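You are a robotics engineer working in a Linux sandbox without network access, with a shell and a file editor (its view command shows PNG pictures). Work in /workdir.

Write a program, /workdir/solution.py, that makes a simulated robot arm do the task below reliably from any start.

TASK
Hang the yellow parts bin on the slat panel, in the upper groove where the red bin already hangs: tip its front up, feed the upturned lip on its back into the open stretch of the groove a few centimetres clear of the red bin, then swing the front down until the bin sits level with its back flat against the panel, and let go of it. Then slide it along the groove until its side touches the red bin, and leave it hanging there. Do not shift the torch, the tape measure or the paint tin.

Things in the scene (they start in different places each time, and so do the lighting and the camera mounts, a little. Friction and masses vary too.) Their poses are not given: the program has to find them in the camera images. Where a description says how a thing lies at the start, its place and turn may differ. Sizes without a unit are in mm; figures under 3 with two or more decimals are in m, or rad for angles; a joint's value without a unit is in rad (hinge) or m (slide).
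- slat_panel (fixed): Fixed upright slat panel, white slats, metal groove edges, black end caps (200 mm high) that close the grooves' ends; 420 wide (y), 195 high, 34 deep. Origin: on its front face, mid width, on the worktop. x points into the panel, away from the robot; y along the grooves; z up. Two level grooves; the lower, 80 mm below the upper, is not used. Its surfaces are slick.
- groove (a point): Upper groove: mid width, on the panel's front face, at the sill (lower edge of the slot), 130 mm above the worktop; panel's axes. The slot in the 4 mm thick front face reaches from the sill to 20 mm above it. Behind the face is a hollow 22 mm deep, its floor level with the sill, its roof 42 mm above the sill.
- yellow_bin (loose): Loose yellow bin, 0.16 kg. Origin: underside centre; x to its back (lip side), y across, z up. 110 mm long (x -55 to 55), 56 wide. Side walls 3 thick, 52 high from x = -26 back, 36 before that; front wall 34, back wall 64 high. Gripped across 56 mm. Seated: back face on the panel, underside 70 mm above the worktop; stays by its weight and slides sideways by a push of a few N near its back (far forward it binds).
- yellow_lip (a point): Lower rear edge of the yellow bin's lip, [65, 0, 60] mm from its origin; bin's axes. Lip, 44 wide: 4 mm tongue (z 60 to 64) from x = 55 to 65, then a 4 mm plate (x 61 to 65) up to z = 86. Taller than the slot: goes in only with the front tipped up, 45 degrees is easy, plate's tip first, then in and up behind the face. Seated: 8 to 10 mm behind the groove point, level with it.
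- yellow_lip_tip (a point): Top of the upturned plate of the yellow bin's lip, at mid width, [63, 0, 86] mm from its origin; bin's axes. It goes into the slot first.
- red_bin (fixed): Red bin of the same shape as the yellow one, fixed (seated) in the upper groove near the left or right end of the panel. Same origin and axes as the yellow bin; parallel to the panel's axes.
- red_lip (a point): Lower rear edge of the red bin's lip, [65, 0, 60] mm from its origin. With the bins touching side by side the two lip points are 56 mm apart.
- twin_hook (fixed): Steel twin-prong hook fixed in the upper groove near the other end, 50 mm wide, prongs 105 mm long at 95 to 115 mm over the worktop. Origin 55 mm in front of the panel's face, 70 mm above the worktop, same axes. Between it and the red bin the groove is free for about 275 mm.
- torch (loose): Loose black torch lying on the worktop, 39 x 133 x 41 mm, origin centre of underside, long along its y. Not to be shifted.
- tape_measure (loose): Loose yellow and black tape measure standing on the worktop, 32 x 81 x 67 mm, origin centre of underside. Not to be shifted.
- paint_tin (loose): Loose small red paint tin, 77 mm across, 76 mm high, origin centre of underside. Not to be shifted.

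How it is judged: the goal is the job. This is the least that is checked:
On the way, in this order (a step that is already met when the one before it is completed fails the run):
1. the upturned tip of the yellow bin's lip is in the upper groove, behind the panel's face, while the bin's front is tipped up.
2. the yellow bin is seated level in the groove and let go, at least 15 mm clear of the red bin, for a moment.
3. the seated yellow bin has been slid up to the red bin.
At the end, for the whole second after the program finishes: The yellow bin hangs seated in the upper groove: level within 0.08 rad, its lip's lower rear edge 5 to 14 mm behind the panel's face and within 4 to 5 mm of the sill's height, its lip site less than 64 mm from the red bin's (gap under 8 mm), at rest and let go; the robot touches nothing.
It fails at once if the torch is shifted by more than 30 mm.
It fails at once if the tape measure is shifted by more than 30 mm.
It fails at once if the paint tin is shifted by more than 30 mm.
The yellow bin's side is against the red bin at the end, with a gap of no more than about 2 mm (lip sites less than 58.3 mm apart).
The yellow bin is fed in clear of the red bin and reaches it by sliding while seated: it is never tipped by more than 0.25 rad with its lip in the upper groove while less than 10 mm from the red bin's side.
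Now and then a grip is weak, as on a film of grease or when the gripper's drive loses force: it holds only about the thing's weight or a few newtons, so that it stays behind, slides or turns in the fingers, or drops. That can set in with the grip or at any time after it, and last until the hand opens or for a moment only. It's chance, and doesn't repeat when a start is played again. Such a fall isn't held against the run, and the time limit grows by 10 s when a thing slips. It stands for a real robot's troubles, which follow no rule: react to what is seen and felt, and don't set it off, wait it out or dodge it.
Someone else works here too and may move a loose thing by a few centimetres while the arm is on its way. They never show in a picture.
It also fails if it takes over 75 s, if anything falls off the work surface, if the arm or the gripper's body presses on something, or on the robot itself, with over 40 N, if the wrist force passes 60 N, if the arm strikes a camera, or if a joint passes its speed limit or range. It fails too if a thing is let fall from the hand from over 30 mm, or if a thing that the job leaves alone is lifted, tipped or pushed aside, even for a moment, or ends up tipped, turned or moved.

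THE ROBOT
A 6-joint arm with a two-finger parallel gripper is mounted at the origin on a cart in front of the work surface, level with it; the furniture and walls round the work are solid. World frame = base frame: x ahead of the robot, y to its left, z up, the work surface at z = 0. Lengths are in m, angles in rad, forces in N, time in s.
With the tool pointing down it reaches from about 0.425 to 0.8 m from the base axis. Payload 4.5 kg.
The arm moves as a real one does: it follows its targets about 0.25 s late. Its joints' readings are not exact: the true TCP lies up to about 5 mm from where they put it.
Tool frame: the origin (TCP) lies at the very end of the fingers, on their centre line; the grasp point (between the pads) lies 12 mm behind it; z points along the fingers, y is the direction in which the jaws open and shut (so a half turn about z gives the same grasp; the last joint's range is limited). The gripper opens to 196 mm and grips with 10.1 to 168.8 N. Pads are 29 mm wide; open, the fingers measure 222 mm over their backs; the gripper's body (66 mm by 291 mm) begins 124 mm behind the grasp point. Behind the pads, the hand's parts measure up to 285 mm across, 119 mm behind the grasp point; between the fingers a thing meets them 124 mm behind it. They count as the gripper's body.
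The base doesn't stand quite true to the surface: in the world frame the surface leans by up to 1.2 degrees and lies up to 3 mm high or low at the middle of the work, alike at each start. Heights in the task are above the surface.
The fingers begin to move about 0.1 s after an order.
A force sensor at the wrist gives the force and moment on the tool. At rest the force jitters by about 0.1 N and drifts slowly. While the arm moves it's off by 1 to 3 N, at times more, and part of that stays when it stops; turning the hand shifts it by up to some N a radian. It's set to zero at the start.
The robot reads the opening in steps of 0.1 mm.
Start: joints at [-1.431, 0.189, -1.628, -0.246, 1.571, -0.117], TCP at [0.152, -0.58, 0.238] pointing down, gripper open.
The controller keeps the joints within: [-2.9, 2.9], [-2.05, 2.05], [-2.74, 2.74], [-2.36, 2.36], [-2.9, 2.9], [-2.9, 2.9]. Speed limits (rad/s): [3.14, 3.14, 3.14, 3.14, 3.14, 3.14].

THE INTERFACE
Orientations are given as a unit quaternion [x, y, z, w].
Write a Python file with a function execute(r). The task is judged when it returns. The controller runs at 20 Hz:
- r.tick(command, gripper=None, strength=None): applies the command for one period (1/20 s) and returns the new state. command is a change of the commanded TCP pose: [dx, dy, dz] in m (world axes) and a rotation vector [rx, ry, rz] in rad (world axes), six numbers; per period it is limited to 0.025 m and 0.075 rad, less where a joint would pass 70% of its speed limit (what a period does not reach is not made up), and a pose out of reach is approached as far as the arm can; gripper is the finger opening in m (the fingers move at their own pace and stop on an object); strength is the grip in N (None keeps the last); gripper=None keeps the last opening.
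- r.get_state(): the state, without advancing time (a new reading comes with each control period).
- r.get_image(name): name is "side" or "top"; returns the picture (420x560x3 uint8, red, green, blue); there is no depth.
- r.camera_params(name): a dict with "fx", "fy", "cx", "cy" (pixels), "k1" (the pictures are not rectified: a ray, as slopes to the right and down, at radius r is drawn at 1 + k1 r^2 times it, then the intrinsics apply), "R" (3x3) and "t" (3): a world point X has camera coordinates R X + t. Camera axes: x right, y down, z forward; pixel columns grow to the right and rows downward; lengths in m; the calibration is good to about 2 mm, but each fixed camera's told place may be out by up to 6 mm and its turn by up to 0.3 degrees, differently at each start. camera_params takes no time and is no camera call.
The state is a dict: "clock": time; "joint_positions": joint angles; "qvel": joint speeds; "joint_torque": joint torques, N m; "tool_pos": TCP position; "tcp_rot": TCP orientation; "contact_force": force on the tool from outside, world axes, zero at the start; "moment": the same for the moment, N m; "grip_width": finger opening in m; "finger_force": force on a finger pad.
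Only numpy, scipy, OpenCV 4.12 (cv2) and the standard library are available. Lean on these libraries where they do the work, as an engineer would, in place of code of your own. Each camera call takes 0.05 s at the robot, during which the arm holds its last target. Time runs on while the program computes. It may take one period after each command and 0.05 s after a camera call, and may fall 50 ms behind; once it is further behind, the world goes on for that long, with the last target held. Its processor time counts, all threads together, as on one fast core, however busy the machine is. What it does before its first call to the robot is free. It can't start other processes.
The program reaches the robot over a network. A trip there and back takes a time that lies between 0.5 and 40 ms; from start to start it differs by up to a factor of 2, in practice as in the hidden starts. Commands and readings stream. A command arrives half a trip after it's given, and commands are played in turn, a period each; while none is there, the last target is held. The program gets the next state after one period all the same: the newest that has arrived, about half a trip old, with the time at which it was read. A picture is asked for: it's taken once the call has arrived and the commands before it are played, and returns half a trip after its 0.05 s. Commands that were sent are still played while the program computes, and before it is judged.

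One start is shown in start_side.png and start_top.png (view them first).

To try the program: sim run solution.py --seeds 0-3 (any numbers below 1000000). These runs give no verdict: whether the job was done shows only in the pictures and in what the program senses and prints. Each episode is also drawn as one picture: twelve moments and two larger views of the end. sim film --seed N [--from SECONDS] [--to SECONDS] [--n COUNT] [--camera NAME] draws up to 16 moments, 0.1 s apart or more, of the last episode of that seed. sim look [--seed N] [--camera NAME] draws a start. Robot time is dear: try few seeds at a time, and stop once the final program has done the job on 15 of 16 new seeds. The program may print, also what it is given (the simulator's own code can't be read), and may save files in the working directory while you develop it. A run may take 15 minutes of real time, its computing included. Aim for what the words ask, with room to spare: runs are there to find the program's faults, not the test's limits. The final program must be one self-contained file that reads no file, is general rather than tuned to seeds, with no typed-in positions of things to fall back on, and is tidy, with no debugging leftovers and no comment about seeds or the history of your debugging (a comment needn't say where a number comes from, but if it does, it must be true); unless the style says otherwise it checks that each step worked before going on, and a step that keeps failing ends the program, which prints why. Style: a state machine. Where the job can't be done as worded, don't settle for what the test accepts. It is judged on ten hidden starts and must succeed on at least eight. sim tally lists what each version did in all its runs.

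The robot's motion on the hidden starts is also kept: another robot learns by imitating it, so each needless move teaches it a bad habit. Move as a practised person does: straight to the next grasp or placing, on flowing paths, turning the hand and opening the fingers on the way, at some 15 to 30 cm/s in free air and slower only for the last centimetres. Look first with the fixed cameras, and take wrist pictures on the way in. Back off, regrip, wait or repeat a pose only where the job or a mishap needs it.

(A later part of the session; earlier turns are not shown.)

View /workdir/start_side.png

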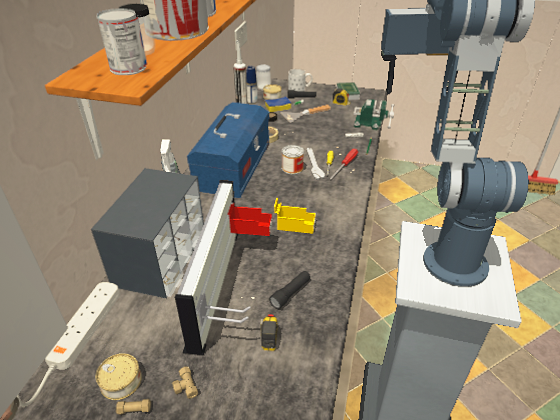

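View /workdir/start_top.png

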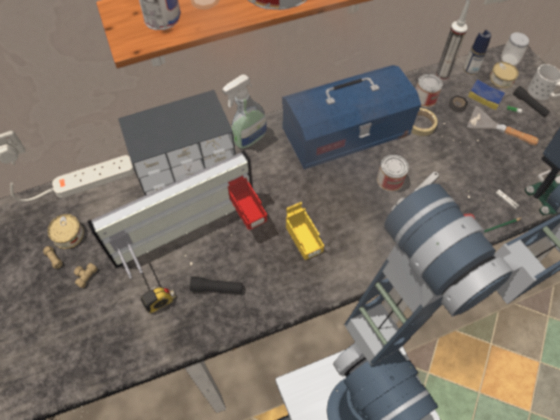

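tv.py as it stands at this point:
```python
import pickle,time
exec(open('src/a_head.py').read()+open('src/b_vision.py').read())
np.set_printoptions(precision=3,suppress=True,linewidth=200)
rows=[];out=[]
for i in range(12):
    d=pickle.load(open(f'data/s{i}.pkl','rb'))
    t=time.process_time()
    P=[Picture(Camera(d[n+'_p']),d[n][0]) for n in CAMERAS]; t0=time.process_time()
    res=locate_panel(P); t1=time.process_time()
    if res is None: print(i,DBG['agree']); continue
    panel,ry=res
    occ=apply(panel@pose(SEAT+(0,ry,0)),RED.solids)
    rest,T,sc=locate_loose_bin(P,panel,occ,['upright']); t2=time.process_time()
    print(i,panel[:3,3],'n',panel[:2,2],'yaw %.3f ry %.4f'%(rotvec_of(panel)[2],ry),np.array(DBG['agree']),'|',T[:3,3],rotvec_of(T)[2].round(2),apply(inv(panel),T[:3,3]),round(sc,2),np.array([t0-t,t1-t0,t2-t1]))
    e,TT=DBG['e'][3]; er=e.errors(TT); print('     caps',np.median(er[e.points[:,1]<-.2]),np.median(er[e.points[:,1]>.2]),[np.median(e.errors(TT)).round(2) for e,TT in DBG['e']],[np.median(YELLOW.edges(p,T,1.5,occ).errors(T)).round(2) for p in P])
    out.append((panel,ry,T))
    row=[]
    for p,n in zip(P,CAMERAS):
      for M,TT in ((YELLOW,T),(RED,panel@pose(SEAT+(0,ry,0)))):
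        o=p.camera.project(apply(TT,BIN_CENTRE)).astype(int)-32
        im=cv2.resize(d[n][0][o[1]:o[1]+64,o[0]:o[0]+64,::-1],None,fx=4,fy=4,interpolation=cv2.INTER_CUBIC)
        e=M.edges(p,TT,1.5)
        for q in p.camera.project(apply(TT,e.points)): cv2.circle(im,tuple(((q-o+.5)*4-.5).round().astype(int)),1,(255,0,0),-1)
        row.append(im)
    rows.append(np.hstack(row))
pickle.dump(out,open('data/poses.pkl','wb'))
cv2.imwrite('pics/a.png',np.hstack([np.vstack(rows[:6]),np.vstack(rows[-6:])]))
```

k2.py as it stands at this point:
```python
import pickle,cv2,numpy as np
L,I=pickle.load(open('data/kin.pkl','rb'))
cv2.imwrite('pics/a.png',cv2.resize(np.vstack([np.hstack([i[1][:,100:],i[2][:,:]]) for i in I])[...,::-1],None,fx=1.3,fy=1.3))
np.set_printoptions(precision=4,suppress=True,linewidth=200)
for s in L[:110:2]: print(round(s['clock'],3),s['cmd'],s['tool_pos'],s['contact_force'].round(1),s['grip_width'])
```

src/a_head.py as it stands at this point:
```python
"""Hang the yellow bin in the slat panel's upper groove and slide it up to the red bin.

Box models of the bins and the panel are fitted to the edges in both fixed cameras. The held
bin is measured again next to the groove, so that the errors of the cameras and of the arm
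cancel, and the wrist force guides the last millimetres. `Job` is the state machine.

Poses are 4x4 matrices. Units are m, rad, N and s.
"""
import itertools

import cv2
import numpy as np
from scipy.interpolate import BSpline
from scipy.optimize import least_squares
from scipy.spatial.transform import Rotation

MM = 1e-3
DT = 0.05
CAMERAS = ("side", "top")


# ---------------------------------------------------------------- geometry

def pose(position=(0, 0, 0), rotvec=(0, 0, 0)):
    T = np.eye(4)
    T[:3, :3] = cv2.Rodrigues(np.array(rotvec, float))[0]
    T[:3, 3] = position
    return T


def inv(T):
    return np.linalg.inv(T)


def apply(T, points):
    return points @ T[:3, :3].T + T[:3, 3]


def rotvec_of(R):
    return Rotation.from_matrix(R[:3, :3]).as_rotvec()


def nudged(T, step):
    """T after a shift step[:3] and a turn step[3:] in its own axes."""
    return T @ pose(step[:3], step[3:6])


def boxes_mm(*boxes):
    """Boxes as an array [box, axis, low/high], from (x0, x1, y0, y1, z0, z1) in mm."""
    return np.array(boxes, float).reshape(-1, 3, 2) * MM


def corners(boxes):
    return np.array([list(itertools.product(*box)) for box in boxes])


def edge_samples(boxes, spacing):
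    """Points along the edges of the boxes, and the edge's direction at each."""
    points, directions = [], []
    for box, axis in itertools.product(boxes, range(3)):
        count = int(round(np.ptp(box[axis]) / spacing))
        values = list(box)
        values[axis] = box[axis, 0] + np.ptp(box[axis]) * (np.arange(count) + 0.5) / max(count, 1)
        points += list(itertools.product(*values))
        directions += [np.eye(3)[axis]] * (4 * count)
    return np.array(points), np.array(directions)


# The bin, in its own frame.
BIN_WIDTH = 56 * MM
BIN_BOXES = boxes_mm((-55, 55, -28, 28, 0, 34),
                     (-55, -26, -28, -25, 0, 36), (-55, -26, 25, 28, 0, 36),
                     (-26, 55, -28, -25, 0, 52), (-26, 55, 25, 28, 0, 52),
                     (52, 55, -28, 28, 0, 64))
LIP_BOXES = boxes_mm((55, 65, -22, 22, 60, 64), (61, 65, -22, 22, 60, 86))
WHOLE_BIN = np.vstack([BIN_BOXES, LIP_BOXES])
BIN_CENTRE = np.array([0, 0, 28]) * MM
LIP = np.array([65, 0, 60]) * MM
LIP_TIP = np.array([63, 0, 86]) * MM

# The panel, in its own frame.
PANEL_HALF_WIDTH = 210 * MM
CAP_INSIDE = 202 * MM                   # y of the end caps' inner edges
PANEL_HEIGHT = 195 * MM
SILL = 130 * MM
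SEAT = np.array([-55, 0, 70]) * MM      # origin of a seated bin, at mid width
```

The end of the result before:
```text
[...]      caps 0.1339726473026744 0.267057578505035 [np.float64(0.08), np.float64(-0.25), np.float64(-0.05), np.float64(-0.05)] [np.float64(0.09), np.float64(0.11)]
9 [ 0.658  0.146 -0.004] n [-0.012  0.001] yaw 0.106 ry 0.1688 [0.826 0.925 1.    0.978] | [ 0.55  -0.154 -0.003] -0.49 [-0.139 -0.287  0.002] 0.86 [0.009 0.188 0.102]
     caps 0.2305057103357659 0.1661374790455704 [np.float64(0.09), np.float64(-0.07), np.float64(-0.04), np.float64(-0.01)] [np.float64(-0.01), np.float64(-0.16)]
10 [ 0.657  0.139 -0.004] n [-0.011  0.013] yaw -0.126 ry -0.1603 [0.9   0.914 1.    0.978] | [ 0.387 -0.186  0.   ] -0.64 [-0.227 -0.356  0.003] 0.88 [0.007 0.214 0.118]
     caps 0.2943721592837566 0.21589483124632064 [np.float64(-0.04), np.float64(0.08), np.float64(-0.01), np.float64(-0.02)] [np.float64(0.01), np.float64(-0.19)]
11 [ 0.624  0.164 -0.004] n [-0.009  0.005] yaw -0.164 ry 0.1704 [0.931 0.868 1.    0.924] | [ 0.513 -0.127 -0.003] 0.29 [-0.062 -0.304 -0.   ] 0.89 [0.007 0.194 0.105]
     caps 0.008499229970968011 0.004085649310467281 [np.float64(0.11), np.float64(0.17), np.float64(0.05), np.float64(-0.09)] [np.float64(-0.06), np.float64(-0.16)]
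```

```bash
cd /workdir; cat > src/c_arm.py <<'E'

# ---------------------------------------------------------------- the arm's reach

JOINT_LIMITS = np.array([2.9, 2.05, 2.74, 2.36, 2.9, 2.9])
SHOULDER_HEIGHT, WRIST_OFFSET = 0.2644, 0.0701
UPPER_ARM, FOREARM, WRIST_LINK, HAND_LENGTH = 0.3739, 0.3106, 0.2245, 0.3176


def joint_angles(tcp):
    """The joint angles for a TCP pose, elbow up, or None when it is out of reach."""
    axis = tcp[:3, 2]
    wrist = tcp[:3, 3] - HAND_LENGTH * axis
    radius = np.hypot(*wrist[:2])
    if radius < 2 * WRIST_OFFSET:
        return None
    q1 = np.arctan2(wrist[1], wrist[0]) - np.arcsin(WRIST_OFFSET / radius)
    ahead, left = np.array([np.cos(q1), np.sin(q1), 0]), np.array([-np.sin(q1), np.cos(q1), 0])
    pitch = np.arctan2(-axis[2], axis @ ahead)
    out = wrist @ ahead - WRIST_LINK * np.sin(pitch)
    up = wrist[2] - WRIST_LINK * np.cos(pitch) - SHOULDER_HEIGHT
    bend = (out ** 2 + up ** 2 - UPPER_ARM ** 2 - FOREARM ** 2) / (2 * UPPER_ARM * FOREARM)
    if abs(bend) > 1:
        return None
    q3 = -np.arccos(bend)
    q2 = np.arctan2(out, up) + np.arctan2(FOREARM * np.sin(q3), UPPER_ARM + FOREARM * bend)
    link = np.sin(pitch) * ahead + (0, 0, np.cos(pitch))
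    q6 = np.arctan2(-link @ tcp[:3, 1], link @ tcp[:3, 0])
    return np.array([q1, q2, q3, pitch - q2 + q3, np.arccos(-axis @ left), q6])
E
cat > tk.py <<'E'
import pickle
exec(open('src/a_head.py').read()+open('src/c_arm.py').read())
np.set_printoptions(precision=2,suppress=True,linewidth=200)
L,I=pickle.load(open('data/kin.pkl','rb'))
for s in L[::40]:
    T=pose(s['tool_pos'],Rotation.from_quat(s['tcp_rot']).as_rotvec()); print(joint_angles(T)-s['joint_positions'])
def grasp(al,gx=5,gz=34): return pose(np.array([gx,0,gz])*MM,(0,-al,0))@pose(rotvec=(np.pi,0,0))@pose((0,0,.012))
for i,(panel,ry,T) in enumerate(pickle.load(open('data/poses.pkl','rb'))):
    y=ry-np.sign(ry)*.096
    print(i,T[:2,3],rotvec_of(T)[2].round(2),apply(panel,np.array([0,y,0]))[:2])
    for al in np.radians([0,10,20,30,40]):
        ins=lambda th:panel@pose((.008,y,.135),(0,th,0))@pose(-LIP)@grasp(al)
        print('   ',round(np.degrees(al)),joint_angles(T@grasp(al)),joint_angles(ins(np.radians(45))),joint_angles(ins(0)))
E
python3 tk.py
```

```text
[-0. -0.  0.  0. -0. -0.]
[-0. -0.  0.  0.  0. -0.]
[-0. -0.  0.  0.  0. -0.]
[-0. -0.  0.  0.  0. -0.]
[-0. -0.  0.  0.  0. -0.]
[-0. -0. -0.  0.  0. -0.]
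0 [ 0.51 -0.11] 0.17 [0.63 0.08]
    0 [-0.34  0.39 -2.25 -1.08  1.56 -0.51] [-0.02  1.11 -0.13  1.1   1.67  0.12] [ 0.04  0.35 -1.96 -0.74  1.56  0.21]
    10 [-0.4   0.46 -2.42 -1.47  1.66 -0.56] [-0.01  0.75 -0.84  0.58  1.65  0.14] [ 0.06  0.35 -2.16 -1.11  1.52  0.23]
    20 [-0.46  0.64 -2.56 -1.92  1.77 -0.61] [ 0.    0.55 -1.21  0.23  1.63  0.16] [ 0.08  0.44 -2.33 -1.54  1.47  0.24]
    30 [-0.54  0.92 -2.64 -2.41  1.9  -0.64] [ 0.01  0.4  -1.5  -0.09  1.61  0.18] [ 0.11  0.63 -2.43 -2.    1.42  0.24]
    40 [-0.62  1.25 -2.62 -2.84  2.04 -0.66] [ 0.03  0.29 -1.76 -0.41  1.58  0.2 ] [ 0.14  0.89 -2.46 -2.46  1.36  0.23]
1 [ 0.5 -0.1] -0.04 [0.64 0.15]
    0 [-0.34  0.37 -2.29 -1.1   1.57 -0.3 ] None [ 0.12  0.37 -1.92 -0.73  1.56 -0.04]
    10 [-0.38  0.46 -2.47 -1.54  1.63 -0.33] [ 0.13  0.82 -0.7   0.65  1.55 -0.02] [ 0.12  0.37 -2.13 -1.11  1.57 -0.05]
    20 [-0.42  0.69 -2.61 -2.06  1.7  -0.36] [ 0.13  0.6  -1.12  0.28  1.55 -0.03] [ 0.11  0.45 -2.31 -1.55  1.58 -0.05]
    30 [-0.47  1.04 -2.67 -2.63  1.78 -0.38] [ 0.13  0.44 -1.44 -0.06  1.55 -0.03] [ 0.1   0.64 -2.42 -2.03  1.59 -0.05]
    40 [-0.53  1.39 -2.62 -3.08  1.88 -0.38] [ 0.12  0.32 -1.72 -0.4   1.56 -0.04] [ 0.1   0.9  -2.45 -2.5   1.61 -0.05]
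2 [ 0.52 -0.07] 0.6 [0.62 0.16]
    0 [-0.26  0.41 -2.24 -1.09  1.57 -0.86] [ 0.09  1.02 -0.33  0.97  1.72  0.17] [ 0.17  0.35 -1.96 -0.75  1.56  0.31]
    10 [-0.34  0.45 -2.38 -1.38  1.71 -0.93] [ 0.1   0.72 -0.89  0.54  1.7   0.2 ] [ 0.2   0.35 -2.16 -1.12  1.5   0.33]
    20 [-0.44  0.55 -2.49 -1.68  1.87 -1.01] [ 0.11  0.54 -1.24  0.2   1.67  0.23] [ 0.23  0.44 -2.31 -1.53  1.44  0.35]
    30 [-0.54  0.72 -2.58 -1.98  2.04 -1.07] [ 0.13  0.39 -1.52 -0.11  1.63  0.27] [ 0.27  0.63 -2.41 -1.97  1.36  0.36]
    40 [-0.64  0.94 -2.61 -2.27  2.22 -1.14] [ 0.16  0.29 -1.77 -0.43  1.59  0.3 ] [ 0.32  0.88 -2.44 -2.41  1.28  0.35]
3 [ 0.52 -0.17] -0.3 [0.63 0.05]
    0 [-0.43  0.44 -2.15 -1.03  1.55 -0.13] [-0.01  1.07 -0.2   1.07  1.53 -0.02] [-0.03  0.31 -2.   -0.75  1.56 -0.06]
    10 [-0.44  0.51 -2.33 -1.46  1.57 -0.14] [-0.02  0.73 -0.86  0.58  1.53 -0.03] [-0.04  0.31 -2.21 -1.13  1.57 -0.07]
    20 [-0.46  0.69 -2.47 -1.95  1.6  -0.16] [-0.02  0.53 -1.23  0.24  1.54 -0.04] [-0.04  0.41 -2.39 -1.58  1.58 -0.08]
    30 [-0.48  0.97 -2.53 -2.46  1.64 -0.17] [-0.02  0.37 -1.53 -0.08  1.54 -0.05] [-0.05  0.62 -2.51 -2.09  1.6  -0.08]
    40 [-0.5   1.26 -2.49 -2.88  1.68 -0.17] [-0.03  0.26 -1.8  -0.41  1.55 -0.06] [-0.06  0.92 -2.54 -2.6   1.62 -0.08]
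4 [ 0.46 -0.15] 0.3 [0.64 0.09]
    0 [-0.45  0.34 -2.35 -1.14  1.56 -0.75] None [ 0.06  0.37 -1.93 -0.73  1.56  0.21]
    10 [-0.53  0.41 -2.51 -1.47  1.69 -0.82] [ 0.01  0.78 -0.78  0.6   1.65  0.14] [ 0.08  0.37 -2.13 -1.11  1.52  0.23]
    20 [-0.62  0.57 -2.63 -1.86  1.84 -0.89] [ 0.02  0.58 -1.17  0.25  1.63  0.16] [ 0.1   0.45 -2.3  -1.53  1.47  0.24]
    30 [-0.73  0.84 -2.72 -2.29  2.01 -0.96] [ 0.04  0.43 -1.47 -0.08  1.61  0.18] [ 0.13  0.64 -2.4  -1.99  1.42  0.24]
    40 [-0.84  1.16 -2.74 -2.68  2.19 -1.03] [ 0.05  0.32 -1.73 -0.41  1.57  0.2 ] [ 0.16  0.89 -2.43 -2.43  1.36  0.23]
5 [ 0.48 -0.11] -0.28 [0.59 0.28]
    0 [-0.38  0.36 -2.35 -1.15  1.57 -0.1 ] [ 0.26  1.04 -0.3   0.97  1.8   0.24] [ 0.38  0.39 -1.9  -0.74  1.57  0.45]
    10 [-0.39  0.47 -2.53 -1.62  1.59 -0.11] [ 0.28  0.74 -0.87  0.52  1.77  0.29] [ 0.42  0.39 -2.09 -1.08  1.48  0.49]
    20 [-0.4   0.76 -2.66 -2.21  1.61 -0.12] [ 0.3   0.56 -1.21  0.19  1.72  0.34] [ 0.47  0.46 -2.24 -1.44  1.39  0.51]
    30 [-0.42  1.16 -2.7  -2.82  1.64 -0.13] [ 0.33  0.43 -1.49 -0.12  1.67  0.39] [ 0.52  0.61 -2.33 -1.84  1.28  0.52]
    40 [-0.44  1.49 -2.61 -3.24  1.68 -0.13] [ 0.36  0.33 -1.73 -0.42  1.6   0.43] [ 0.57  0.83 -2.36 -2.23  1.17  0.52]
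6 [ 0.46 -0.02] -0.14 [0.58 0.28]
    0 [-0.18  0.31 -2.45 -1.2   1.56 -0.04] [ 0.27  1.05 -0.28  0.99  1.78  0.23] [ 0.38  0.38 -1.91 -0.73  1.56  0.42]
    10 [-0.18  0.46 -2.63 -1.71  1.57 -0.04] [ 0.29  0.74 -0.86  0.54  1.75  0.27] [ 0.42  0.38 -2.1  -1.07  1.49  0.45]
    20 [-0.19  0.83 -2.76 -2.39  1.57 -0.05] [ 0.31  0.56 -1.21  0.21  1.71  0.32] [ 0.47  0.45 -2.25 -1.45  1.4   0.48]
    30 [-0.2   1.31 -2.78 -3.06  1.59 -0.05] [ 0.33  0.42 -1.49 -0.1   1.66  0.36] [ 0.52  0.6  -2.35 -1.85  1.3   0.49]
    40 [-0.21  1.64 -2.67 -3.44  1.6  -0.06] [ 0.37  0.32 -1.73 -0.41  1.6   0.4 ] [ 0.57  0.83 -2.38 -2.25  1.19  0.48]
7 [ 0.55 -0.23] 0.12 [0.64 0.12]
    0 [-0.51  0.51 -2.01 -0.96  1.56 -0.63] None [ 0.11  0.37 -1.91 -0.72  1.55  0.2 ]
    10 [-0.56  0.53 -2.18 -1.29  1.68 -0.68] [ 0.06  0.8  -0.75  0.62  1.65  0.14] [ 0.13  0.37 -2.12 -1.1   1.52  0.22]
    20 [-0.63  0.63 -2.31 -1.65  1.8  -0.72] [ 0.07  0.59 -1.14  0.26  1.63  0.16] [ 0.15  0.45 -2.29 -1.51  1.47  0.23]
    30 [-0.7   0.8  -2.39 -2.01  1.94 -0.75] [ 0.09  0.43 -1.45 -0.07  1.6   0.18] [ 0.18  0.63 -2.39 -1.97  1.42  0.23]
    40 [-0.78  1.02 -2.41 -2.36  2.09 -0.77] [ 0.1   0.32 -1.72 -0.39  1.57  0.2 ] [ 0.2   0.88 -2.42 -2.42  1.37  0.22]
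8 [ 0.42 -0.12] -0.07 [0.6  0.26]
    0 [-0.45  0.23 -2.5  -1.16  1.58 -0.38] None [ 0.32  0.36 -1.93 -0.74  1.58  0.2 ]
    10 [-0.5   0.37 -2.69 -1.65  1.66 -0.42] [ 0.27  0.77 -0.8   0.59  1.67  0.12] [ 0.34  0.36 -2.14 -1.12  1.54  0.22]
    20 [-0.56  0.77 -2.85 -2.36  1.75 -0.47] [ 0.28  0.56 -1.18  0.24  1.65  0.15] [ 0.36  0.45 -2.3  -1.54  1.5   0.23]
    30 [-0.64  1.4  -2.9  -3.19  1.86 -0.5 ] [ 0.29  0.41 -1.48 -0.08  1.63  0.17] [ 0.39  0.63 -2.41 -2.    1.44  0.24]
    40 [-0.73  1.79 -2.81 -3.62  1.99 -0.54] [ 0.31  0.31 -1.74 -0.41  1.6   0.19] [ 0.42  0.89 -2.44 -2.45  1.39  0.24]
9 [ 0.55 -0.15] -0.49 [0.65 0.22]
    0 [-0.4   0.49 -2.08 -1.01  1.58  0.09] None [ 0.23  0.44 -1.81 -0.69  1.57  0.13]
    10 [-0.39  0.55 -2.27 -1.43  1.56  0.09] [ 0.21  0.96 -0.44  0.77  1.62  0.08] [ 0.25  0.44 -2.02 -1.07  1.54  0.14]
    20 [-0.38  0.71 -2.4  -1.89  1.54  0.1 ] [ 0.21  0.69 -0.97  0.33  1.61  0.1 ] [ 0.26  0.51 -2.19 -1.48  1.51  0.14]
    30 [-0.37  0.96 -2.45 -2.37  1.52  0.11] [ 0.22  0.52 -1.32 -0.02  1.6   0.11] [ 0.27  0.66 -2.3  -1.92  1.48  0.14]
    40 [-0.36  1.22 -2.41 -2.77  1.49  0.11] [ 0.23  0.4  -1.61 -0.37  1.58  0.12] [ 0.29  0.89 -2.33 -2.35  1.45  0.14]
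10 [ 0.39 -0.19] -0.64 [0.65 0.07]
    0 [-0.61  0.24 -2.54 -1.22  1.57  0.02] None [ 0.03  0.37 -1.91 -0.73  1.56  0.15]
    10 [-0.61  0.44 -2.73 -1.78  1.57  0.03] [-0.01  0.8  -0.73  0.63  1.63  0.1 ] [ 0.04  0.37 -2.12 -1.11  1.53  0.16]
    20 [-0.61  0.94 -2.87 -2.6   1.56  0.03] [ 0.    0.59 -1.14  0.26  1.61  0.12] [ 0.06  0.46 -2.29 -1.53  1.5   0.17]
    30 [-0.6   1.52 -2.86 -3.35  1.56  0.03] [ 0.01  0.44 -1.45 -0.07  1.59  0.14] [ 0.08  0.64 -2.4  -2.    1.46  0.17]
    40 [-0.59  1.8  -2.72 -3.66  1.55  0.03] [ 0.02  0.33 -1.72 -0.4   1.57  0.15] [ 0.1   0.9  -2.43 -2.45  1.42  0.17]
11 [ 0.51 -0.13] 0.29 [0.64 0.24]
    0 [-0.37  0.41 -2.21 -1.06  1.57 -0.66] None [ 0.29  0.44 -1.8  -0.68  1.56  0.46]
    10 [-0.43  0.46 -2.38 -1.4   1.68 -0.72] [ 0.19  0.86 -0.65  0.63  1.77  0.3 ] [ 0.33  0.44 -1.99 -1.01  1.48  0.49]
    20 [-0.51  0.6  -2.51 -1.78  1.81 -0.77] [ 0.22  0.65 -1.06  0.26  1.72  0.35] [ 0.38  0.49 -2.14 -1.37  1.39  0.51]
    30 [-0.6   0.83 -2.59 -2.2   1.96 -0.82] [ 0.24  0.5  -1.36 -0.06  1.67  0.4 ] [ 0.43  0.62 -2.24 -1.75  1.28  0.52]
    40 [-0.69  1.11 -2.61 -2.59  2.13 -0.85] [ 0.27  0.4  -1.62 -0.37  1.6   0.44] [ 0.48  0.82 -2.28 -2.12  1.17  0.51]
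```

```bash
cd /workdir; python3 - <<'E'
s=open('src/a_head.py').read()
s=s.replace("CAP_INSIDE = 202 * MM ","CAP_INSIDE = 201 * MM ")
open('src/a_head.py','w').write(s)
E
cat > t2.py <<'E'
import pickle
exec(open('src/a_head.py').read()+open('src/b_vision.py').read())
d=pickle.load(open('data/s0.pkl','rb'))
C=[Camera(d[n+'_p']) for n in CAMERAS]
cv2.imwrite('pics/a.png',cv2.resize(np.hstack([d['side'][0][:210,:300],d['top'][0][:210,60:560]])[...,::-1],None,fx=2.5,fy=2.5))
E
python3 t2.py
cat > ex.py <<'E'
def execute(r):
    import pickle
    P=[Picture(Camera(r.camera_params(n)),r.get_image(n)) for n in CAMERAS]
    panel,ry=locate_panel(P)
    occ=apply(panel@pose(SEAT+(0,ry,0)),RED.solids)
    rest,T,sc=locate_loose_bin(P,panel,occ,['upright'])
    s=r.get_state(); L=[]; I=[]
    cmd=pose(s['tool_pos'],Rotation.from_quat(s['tcp_rot']).as_rotvec())
    def go(T1,n,g=None,w=12,pic=True,stop=None):
        nonlocal cmd
        dp=T1[:3,3]-cmd[:3,3]; dr=rotvec_of(T1@inv(cmd)); u0=0; f0=r.get_state()['contact_force']; halted=0; c0=cmd
        for k in range(n+w):
            t=min(1,(k+1)/n); u=t*t*(3-2*t) if stop is None else t
            if halted: u=u0; halted+=1
            if halted>14: break
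            s=r.tick(np.r_[dp,dr]*(u-u0),g,30); s['cmd']=c0[:3,3]+dp*u; L.append(s); u0=u
            if stop and not halted and np.linalg.norm(s['contact_force']-f0)>stop: halted=1
        cmd=pose(rotvec=dr*u0)@c0; cmd[:3,3]=c0[:3,3]+dp*u0
        print(s['clock'],s['tool_pos'],s['joint_positions'].round(2),s['contact_force'].round(2),s['moment'].round(3),s['grip_width'],s['finger_force'])
        if pic: I.append((s,r.get_image('side'),r.get_image('top')))
    al=np.radians(15)
    G=pose(np.array([4,0,34])*MM,(0,-al,0))@pose(rotvec=(np.pi,0,0))@pose((0,0,.012))
    y=ry-np.sign(ry)*.096
    ins=lambda x,z,th:panel@pose((x,y,z),(0,np.radians(th),0))@pose(-LIP)@G
    go(pose((0,0,.12))@T@G,50,.09)
    go(T@G,20)
    go(cmd,1,0,w=14)
    go(pose((0,0,.16))@T@G,20,w=0,pic=False)
    go(ins(-.06,.17,45),35,w=0,pic=False)
    go(ins(-.035,.122,45),15)
    go(ins(-.035,.095,45),10,pic=False)
    go(ins(-.005,.095,45),60,stop=4,pic=False)
    go(ins(-.06,.13,45),20,pic=False)
    go(ins(-.03,.135,10),20)
    pickle.dump((L,I,panel,ry,T,G,[p.camera.from_world for p in P],[r.camera_params(n) for n in CAMERAS]),open('/workdir/data/ex%s.pkl'%('L' if ry>0 else 'R'),'wb'))
E
cat src/a_head.py src/b_vision.py ex.py > run_ex.py; sim run run_ex.py --seeds 4-5
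```

View /workdir/pics/a.png

```text
seed 4: ran (18.52 s, 0.07 s of it while the program computed)
  peaks (forces smoothed over 0.04 s; joint_speed as a share of its limit): {'wrist_N': 16.61, 'joint_speed': 0.52}
  printed:
    3.3083 [ 0.46928264 -0.1501007   0.14234751] [-0.58 -0.03 -2.43 -1.01  1.76 -0.86] [ 2.61 -0.48  0.38] [-0.161  0.613  0.005] 0.089964 0.0
    5.0583 [ 0.46953784 -0.14983867  0.02264768] [-0.58  0.47 -2.58 -1.66  1.76 -0.86] [ 2.56 -0.11 -0.  ] [-0.149  0.628 -0.004] 0.089964 0.0
    5.9583 [ 0.46945329 -0.14969671  0.02226747] [-0.58  0.47 -2.58 -1.66  1.76 -0.86] [ 2.45 -0.13  0.21] [-0.18   0.655 -0.002] 0.055944 29.949653148651123
    7.1083 [ 0.4707946  -0.15056998  0.1492693 ] [-0.58 -0.05 -2.41 -0.98  1.76 -0.86] [ 2.09 -0.25 -1.54] [-0.194  0.68   0.009] 0.055944 29.94791865348816
    8.8583 [0.51150861 0.0940851  0.18022489] [ 0.01  0.39 -1.34  0.29  1.63  0.12] [ 2.62  0.43 -1.94] [-9.800e-02 -1.442e+00  1.000e-03] 0.055944 29.947774708271027
    10.2083 [0.53914599 0.10991804 0.13245696] [ 0.03  0.55 -1.23  0.29  1.65  0.16] [ 2.54 -0.39 -1.7 ] [-0.208 -1.53   0.035] 0.055944 29.948251247406006
    11.4667 [0.53952016 0.10947051 0.1054087 ] [ 0.03  0.57 -1.29  0.22  1.65  0.16] [ 2.28 -0.61 -1.45] [-0.192 -1.529  0.035] 0.055944 29.9479740858078
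    13.8667 [0.55375845 0.10732851 0.10441798] [ 0.02  0.61 -1.22  0.25  1.65  0.16] [-13.65   1.55   2.44] [0.328 2.662 0.017] 0.055944 29.947865903377533
    15.4667 [0.51445895 0.11370209 0.13970358] [ 0.04  0.48 -1.32  0.27  1.65  0.17] [ 2.39 -0.54 -1.74] [-0.215 -1.536  0.032] 0.055944 29.947675466537476
    17.0667 [0.54837408 0.10823858 0.10435395] [ 0.09  0.25 -2.15 -0.92  1.54  0.24] [ 1.72 -0.43 -1.26] [0.067 0.291 0.012] 0.055944 29.947943687438965
seed 5: ran (18.85 s, 0.26 s of it while the program computed)
  peaks (forces smoothed over 0.04 s; joint_speed as a share of its limit): {'wrist_N': 14.83, 'joint_speed': 0.49}
  printed:
    3.4833 [ 0.48355272 -0.11604624  0.14131917] [-0.39  0.02 -2.5  -1.23  1.6  -0.11] [-1.93 -1.18 -0.66] [0.138 0.825 0.048] 0.089964 0.0
    5.2167 [ 0.48402578 -0.11589941  0.02180606] [-0.39  0.59 -2.61 -1.9   1.6  -0.11] [-1.35 -0.95 -0.01] [0.158 0.817 0.04 ] 0.089964 0.0
    6.1 [ 0.48389032 -0.11588855  0.02143319] [-0.39  0.59 -2.61 -1.91  1.6  -0.11] [-1.85 -0.74  0.66] [0.208 0.87  0.033] 0.055944 29.970780909061432
    7.225 [ 0.48511599 -0.11639341  0.14955416] [-0.39 -0.   -2.48 -1.18  1.6  -0.11] [-1.65 -1.54 -0.26] [0.144 0.868 0.025] 0.055944 29.97301161289215
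    8.975 [0.46103435 0.26286878 0.17921998] [ 0.29  0.37 -1.38  0.25  1.73  0.34] [ 0.84 -0.97 -0.83] [-0.018 -1.344 -0.011] 0.055944 29.972455501556396
    10.325 [0.48371236 0.29103383 0.13183875] [ 0.31  0.54 -1.27  0.24  1.76  0.34] [ 1.07 -1.5  -0.95] [-0.177 -1.478  0.063] 0.055944 29.973072409629822
    11.5583 [0.48421143 0.29099074 0.10479029] [ 0.31  0.56 -1.33  0.16  1.76  0.34] [ 0.84 -1.47 -0.94] [-0.164 -1.464  0.066] 0.055944 29.972903430461884
    14.2083 [0.5013898  0.28978091 0.10407011] [ 0.3   0.61 -1.25  0.2   1.75  0.33] [-13.77  -1.68   3.41] [-0.176  2.28   0.121] 0.055944 29.97393697500229
    15.8083 [0.45880087 0.29273711 0.13905351] [ 0.33  0.47 -1.35  0.22  1.76  0.35] [ 0.81 -1.71 -0.96] [-0.182 -1.491  0.064] 0.055944 29.973593652248383
    17.4083 [0.4931253  0.29048767 0.10387614] [ 0.44  0.28 -2.1  -0.9   1.52  0.51] [-1.21 -1.31 -1.42] [-0.105  0.422  0.057] 0.055944 29.973544478416443
seed 4 drawn, picture: /workdir/pics/film_17_4.png
seed 5 drawn, picture: /workdir/pics/film_17_5.png
2 run
```

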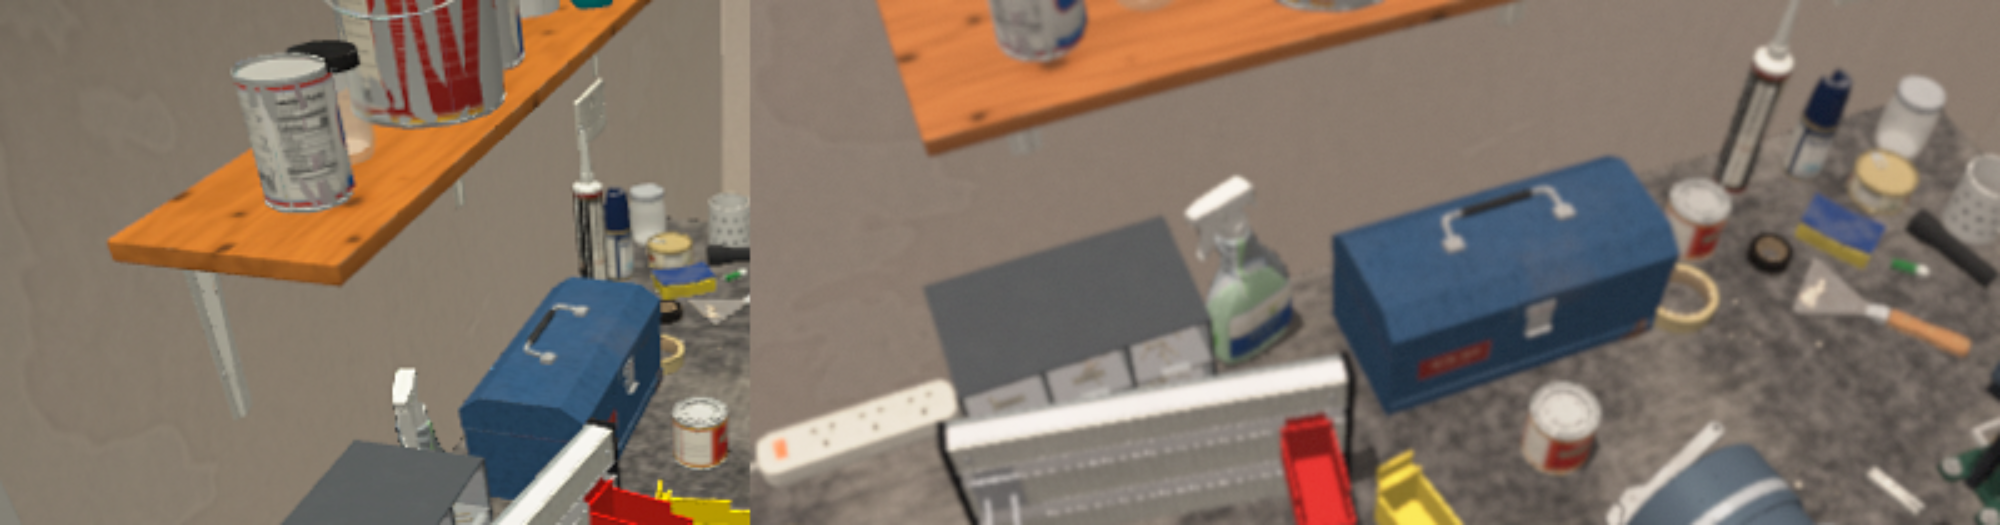

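```bash
cd /workdir; cat > t3.py <<'E'
import pickle
exec(open('src/a_head.py').read()+open('src/b_vision.py').read())
np.set_printoptions(precision=3,suppress=True,linewidth=200)
d=pickle.load(open('data/s0.pkl','rb'))
C=[Camera(d[n+'_p']) for n in CAMERAS]
def tri(a,b): 
    a=np.array(a)/2.5;b=np.array(b)/2.5-(240,0)
    r=least_squares(lambda X:np.r_[C[0].project(X)-a,C[1].project(X)-b],[.7,0,.2]);print(r.x,r.fun)
tri((343,284),(929,153));tri((484,456),(1205,325));tri((404,372),(1215,195));tri((583,402),(1386,335));tri((700,412),(1565,410))
rows=[]
for f in 'RL':
    L,I,panel,ry,T,G,cw,par=pickle.load(open(f'data/ex{f}.pkl','rb'))
    C=[Camera(p) for p in par]
    for c,w in zip(C,cw): c.from_world=w
    for j in (0,1):
      row=[]
      for s,*ims in I:
        tcp=pose(s['tool_pos'],Rotation.from_quat(s['tcp_rot']).as_rotvec())
        o=C[j].project(tcp[:3,3]+(0,0,.01)).astype(int)-42
        im=cv2.resize(ims[j][o[1]:o[1]+84,o[0]:o[0]+84,::-1],None,fx=5,fy=5,interpolation=cv2.INTER_CUBIC)
        row.append(im)
      rows.append(np.hstack(row))
    for s in L:
        if 12.5<s['clock']<14.3 and f=='R': print(round(s['clock'],2),s['cmd']*1e3,s['tool_pos']*1e3,s['contact_force'],s['moment'])
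cv2.imwrite('pics/a.png',np.vstack(rows))
E
python3 t3.py
```

View /workdir/pics/a.png

View /workdir/pics/film_17_5.png

```text
[0.713 0.272 0.515] [-2.411 -2.47   1.088  3.416]
[0.722 0.054 0.204] [-0.792 -0.702  0.219  0.959]
[ 0.833 -0.     0.266] [-0.707 -0.675  0.233  0.885]
[ 0.667 -0.127  0.173] [-0.11  -0.094  0.025  0.121]
[ 0.568 -0.312  0.066] [-1.496 -1.212  0.273  1.509]
12.52 [549.783 108.301 104.805] [547.229 108.283 105.262] [ 2.437 -0.706 -1.942] [-0.202 -1.538  0.045]
12.57 [550.277 108.225 104.812] [547.728 108.205 105.267] [ 2.121 -0.621 -1.88 ] [-0.21  -1.523  0.046]
12.62 [550.771 108.15  104.818] [548.22  108.129 105.279] [ 2.326 -0.334 -1.703] [-0.204 -1.546  0.035]
12.67 [551.266 108.075 104.825] [548.713 108.052 105.283] [ 2.471 -0.347 -1.683] [-0.207 -1.53   0.039]
12.72 [551.76  107.999 104.831] [549.203 107.984 105.286] [ 2.015 -0.468 -1.692] [-0.212 -1.515  0.035]
12.77 [552.254 107.924 104.838] [549.697 107.905 105.299] [ 2.381 -0.604 -1.737] [-0.208 -1.534  0.038]
12.82 [552.748 107.848 104.844] [550.197 107.824 105.306] [ 2.593 -0.549 -1.763] [-0.209 -1.519  0.048]
12.87 [553.243 107.773 104.85 ] [550.684 107.757 105.312] [ 2.359 -0.567 -1.926] [-0.209 -1.529  0.043]
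12.92 [553.737 107.698 104.857] [551.182 107.685 105.319] [ 2.022 -0.809 -1.784] [-0.217 -1.506  0.047]
12.97 [554.231 107.622 104.863] [551.68  107.602 105.329] [ 2.183 -0.603 -1.478] [-0.212 -1.516  0.046]
13.02 [554.725 107.547 104.87 ] [552.17  107.528 105.333] [ 2.257 -0.218 -1.545] [-0.221 -1.52   0.037]
13.07 [555.22  107.472 104.876] [552.662 107.452 105.337] [ 2.246 -0.549 -1.8  ] [-0.2   -1.528  0.03 ]
13.12 [555.714 107.396 104.883] [553.154 107.382 105.343] [ 2.279 -0.6   -2.065] [-0.214 -1.522  0.036]
13.17 [556.208 107.321 104.889] [553.534 107.317 105.334] [-0.519 -0.22  -1.043] [-0.122 -0.728  0.053]
13.22 [556.702 107.246 104.896] [553.572 107.3   105.196] [-2.555  0.322 -0.616] [-0.05  -0.253  0.044]
13.27 [556.702 107.246 104.896] [553.631 107.305 105.057] [-5.55   0.605  0.712] [0.038 0.48  0.041]
13.32 [556.702 107.246 104.896] [553.67  107.304 104.909] [-7.657  1.029  1.344] [0.12  1.058 0.045]
13.37 [556.702 107.246 104.896] [553.696 107.313 104.772] [-9.425  1.35   1.356] [0.163 1.48  0.037]
13.42 [556.702 107.246 104.896] [553.716 107.318 104.66 ] [-10.653   1.471   1.718] [0.218 1.846 0.036]
13.47 [556.702 107.246 104.896] [553.728 107.319 104.586] [-11.599   1.195   2.188] [0.225 2.138 0.025]
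13.52 [556.702 107.246 104.896] [553.74  107.32  104.526] [-12.363   1.261   2.275] [0.264 2.298 0.019]
13.57 [556.702 107.246 104.896] [553.749 107.321 104.497] [-12.851   1.408   2.275] [0.284 2.423 0.025]
13.62 [556.702 107.246 104.896] [553.751 107.321 104.463] [-13.317   1.471   2.472] [0.285 2.51  0.015]
13.67 [556.702 107.246 104.896] [553.758 107.322 104.454] [-13.451   1.546   2.677] [0.306 2.584 0.018]
13.72 [556.702 107.246 104.896] [553.758 107.321 104.439] [-13.713   1.602   2.598] [0.334 2.613 0.029]
13.77 [556.702 107.246 104.896] [553.757 107.324 104.43 ] [-13.919   1.551   2.528] [0.322 2.651 0.018]
13.82 [556.702 107.246 104.896] [553.758 107.329 104.427] [-13.774   1.646   2.383] [0.334 2.634 0.012]
13.87 [556.702 107.246 104.896] [553.758 107.329 104.418] [-13.651   1.551   2.44 ] [0.328 2.662 0.017]
13.92 [556.395 107.296 105.145] [553.761 107.331 104.42 ] [-13.897   1.624   2.777] [0.347 2.681 0.01 ]
13.97 [555.515 107.439 105.86 ] [553.764 107.33  104.422] [-13.665   1.689   2.672] [0.331 2.664 0.004]
14.02 [554.127 107.665 106.988] [553.765 107.329 104.427] [-13.674   1.609   2.739] [0.328 2.658 0.011]
14.07 [552.293 107.964 108.478] [553.761 107.327 104.425] [-13.296   1.611   2.432] [ 0.354  2.581 -0.007]
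14.12 [550.078 108.325 110.278] [553.715 107.328 104.484] [-8.044  2.14   0.223] [ 0.378  1.235 -0.034]
14.17 [547.546 108.738 112.336] [553.601 107.296 104.946] [-1.55   0.601 -3.53 ] [ 0.029 -0.505  0.018]
14.22 [544.758 109.192 114.601] [553.429 107.266 105.856] [ 2.048 -0.577 -2.995] [-0.201 -1.451  0.047]
14.27 [541.78  109.677 117.02 ] [552.971 107.25  107.33 ] [ 3.286 -0.805 -2.229] [-0.218 -1.629  0.048]
```

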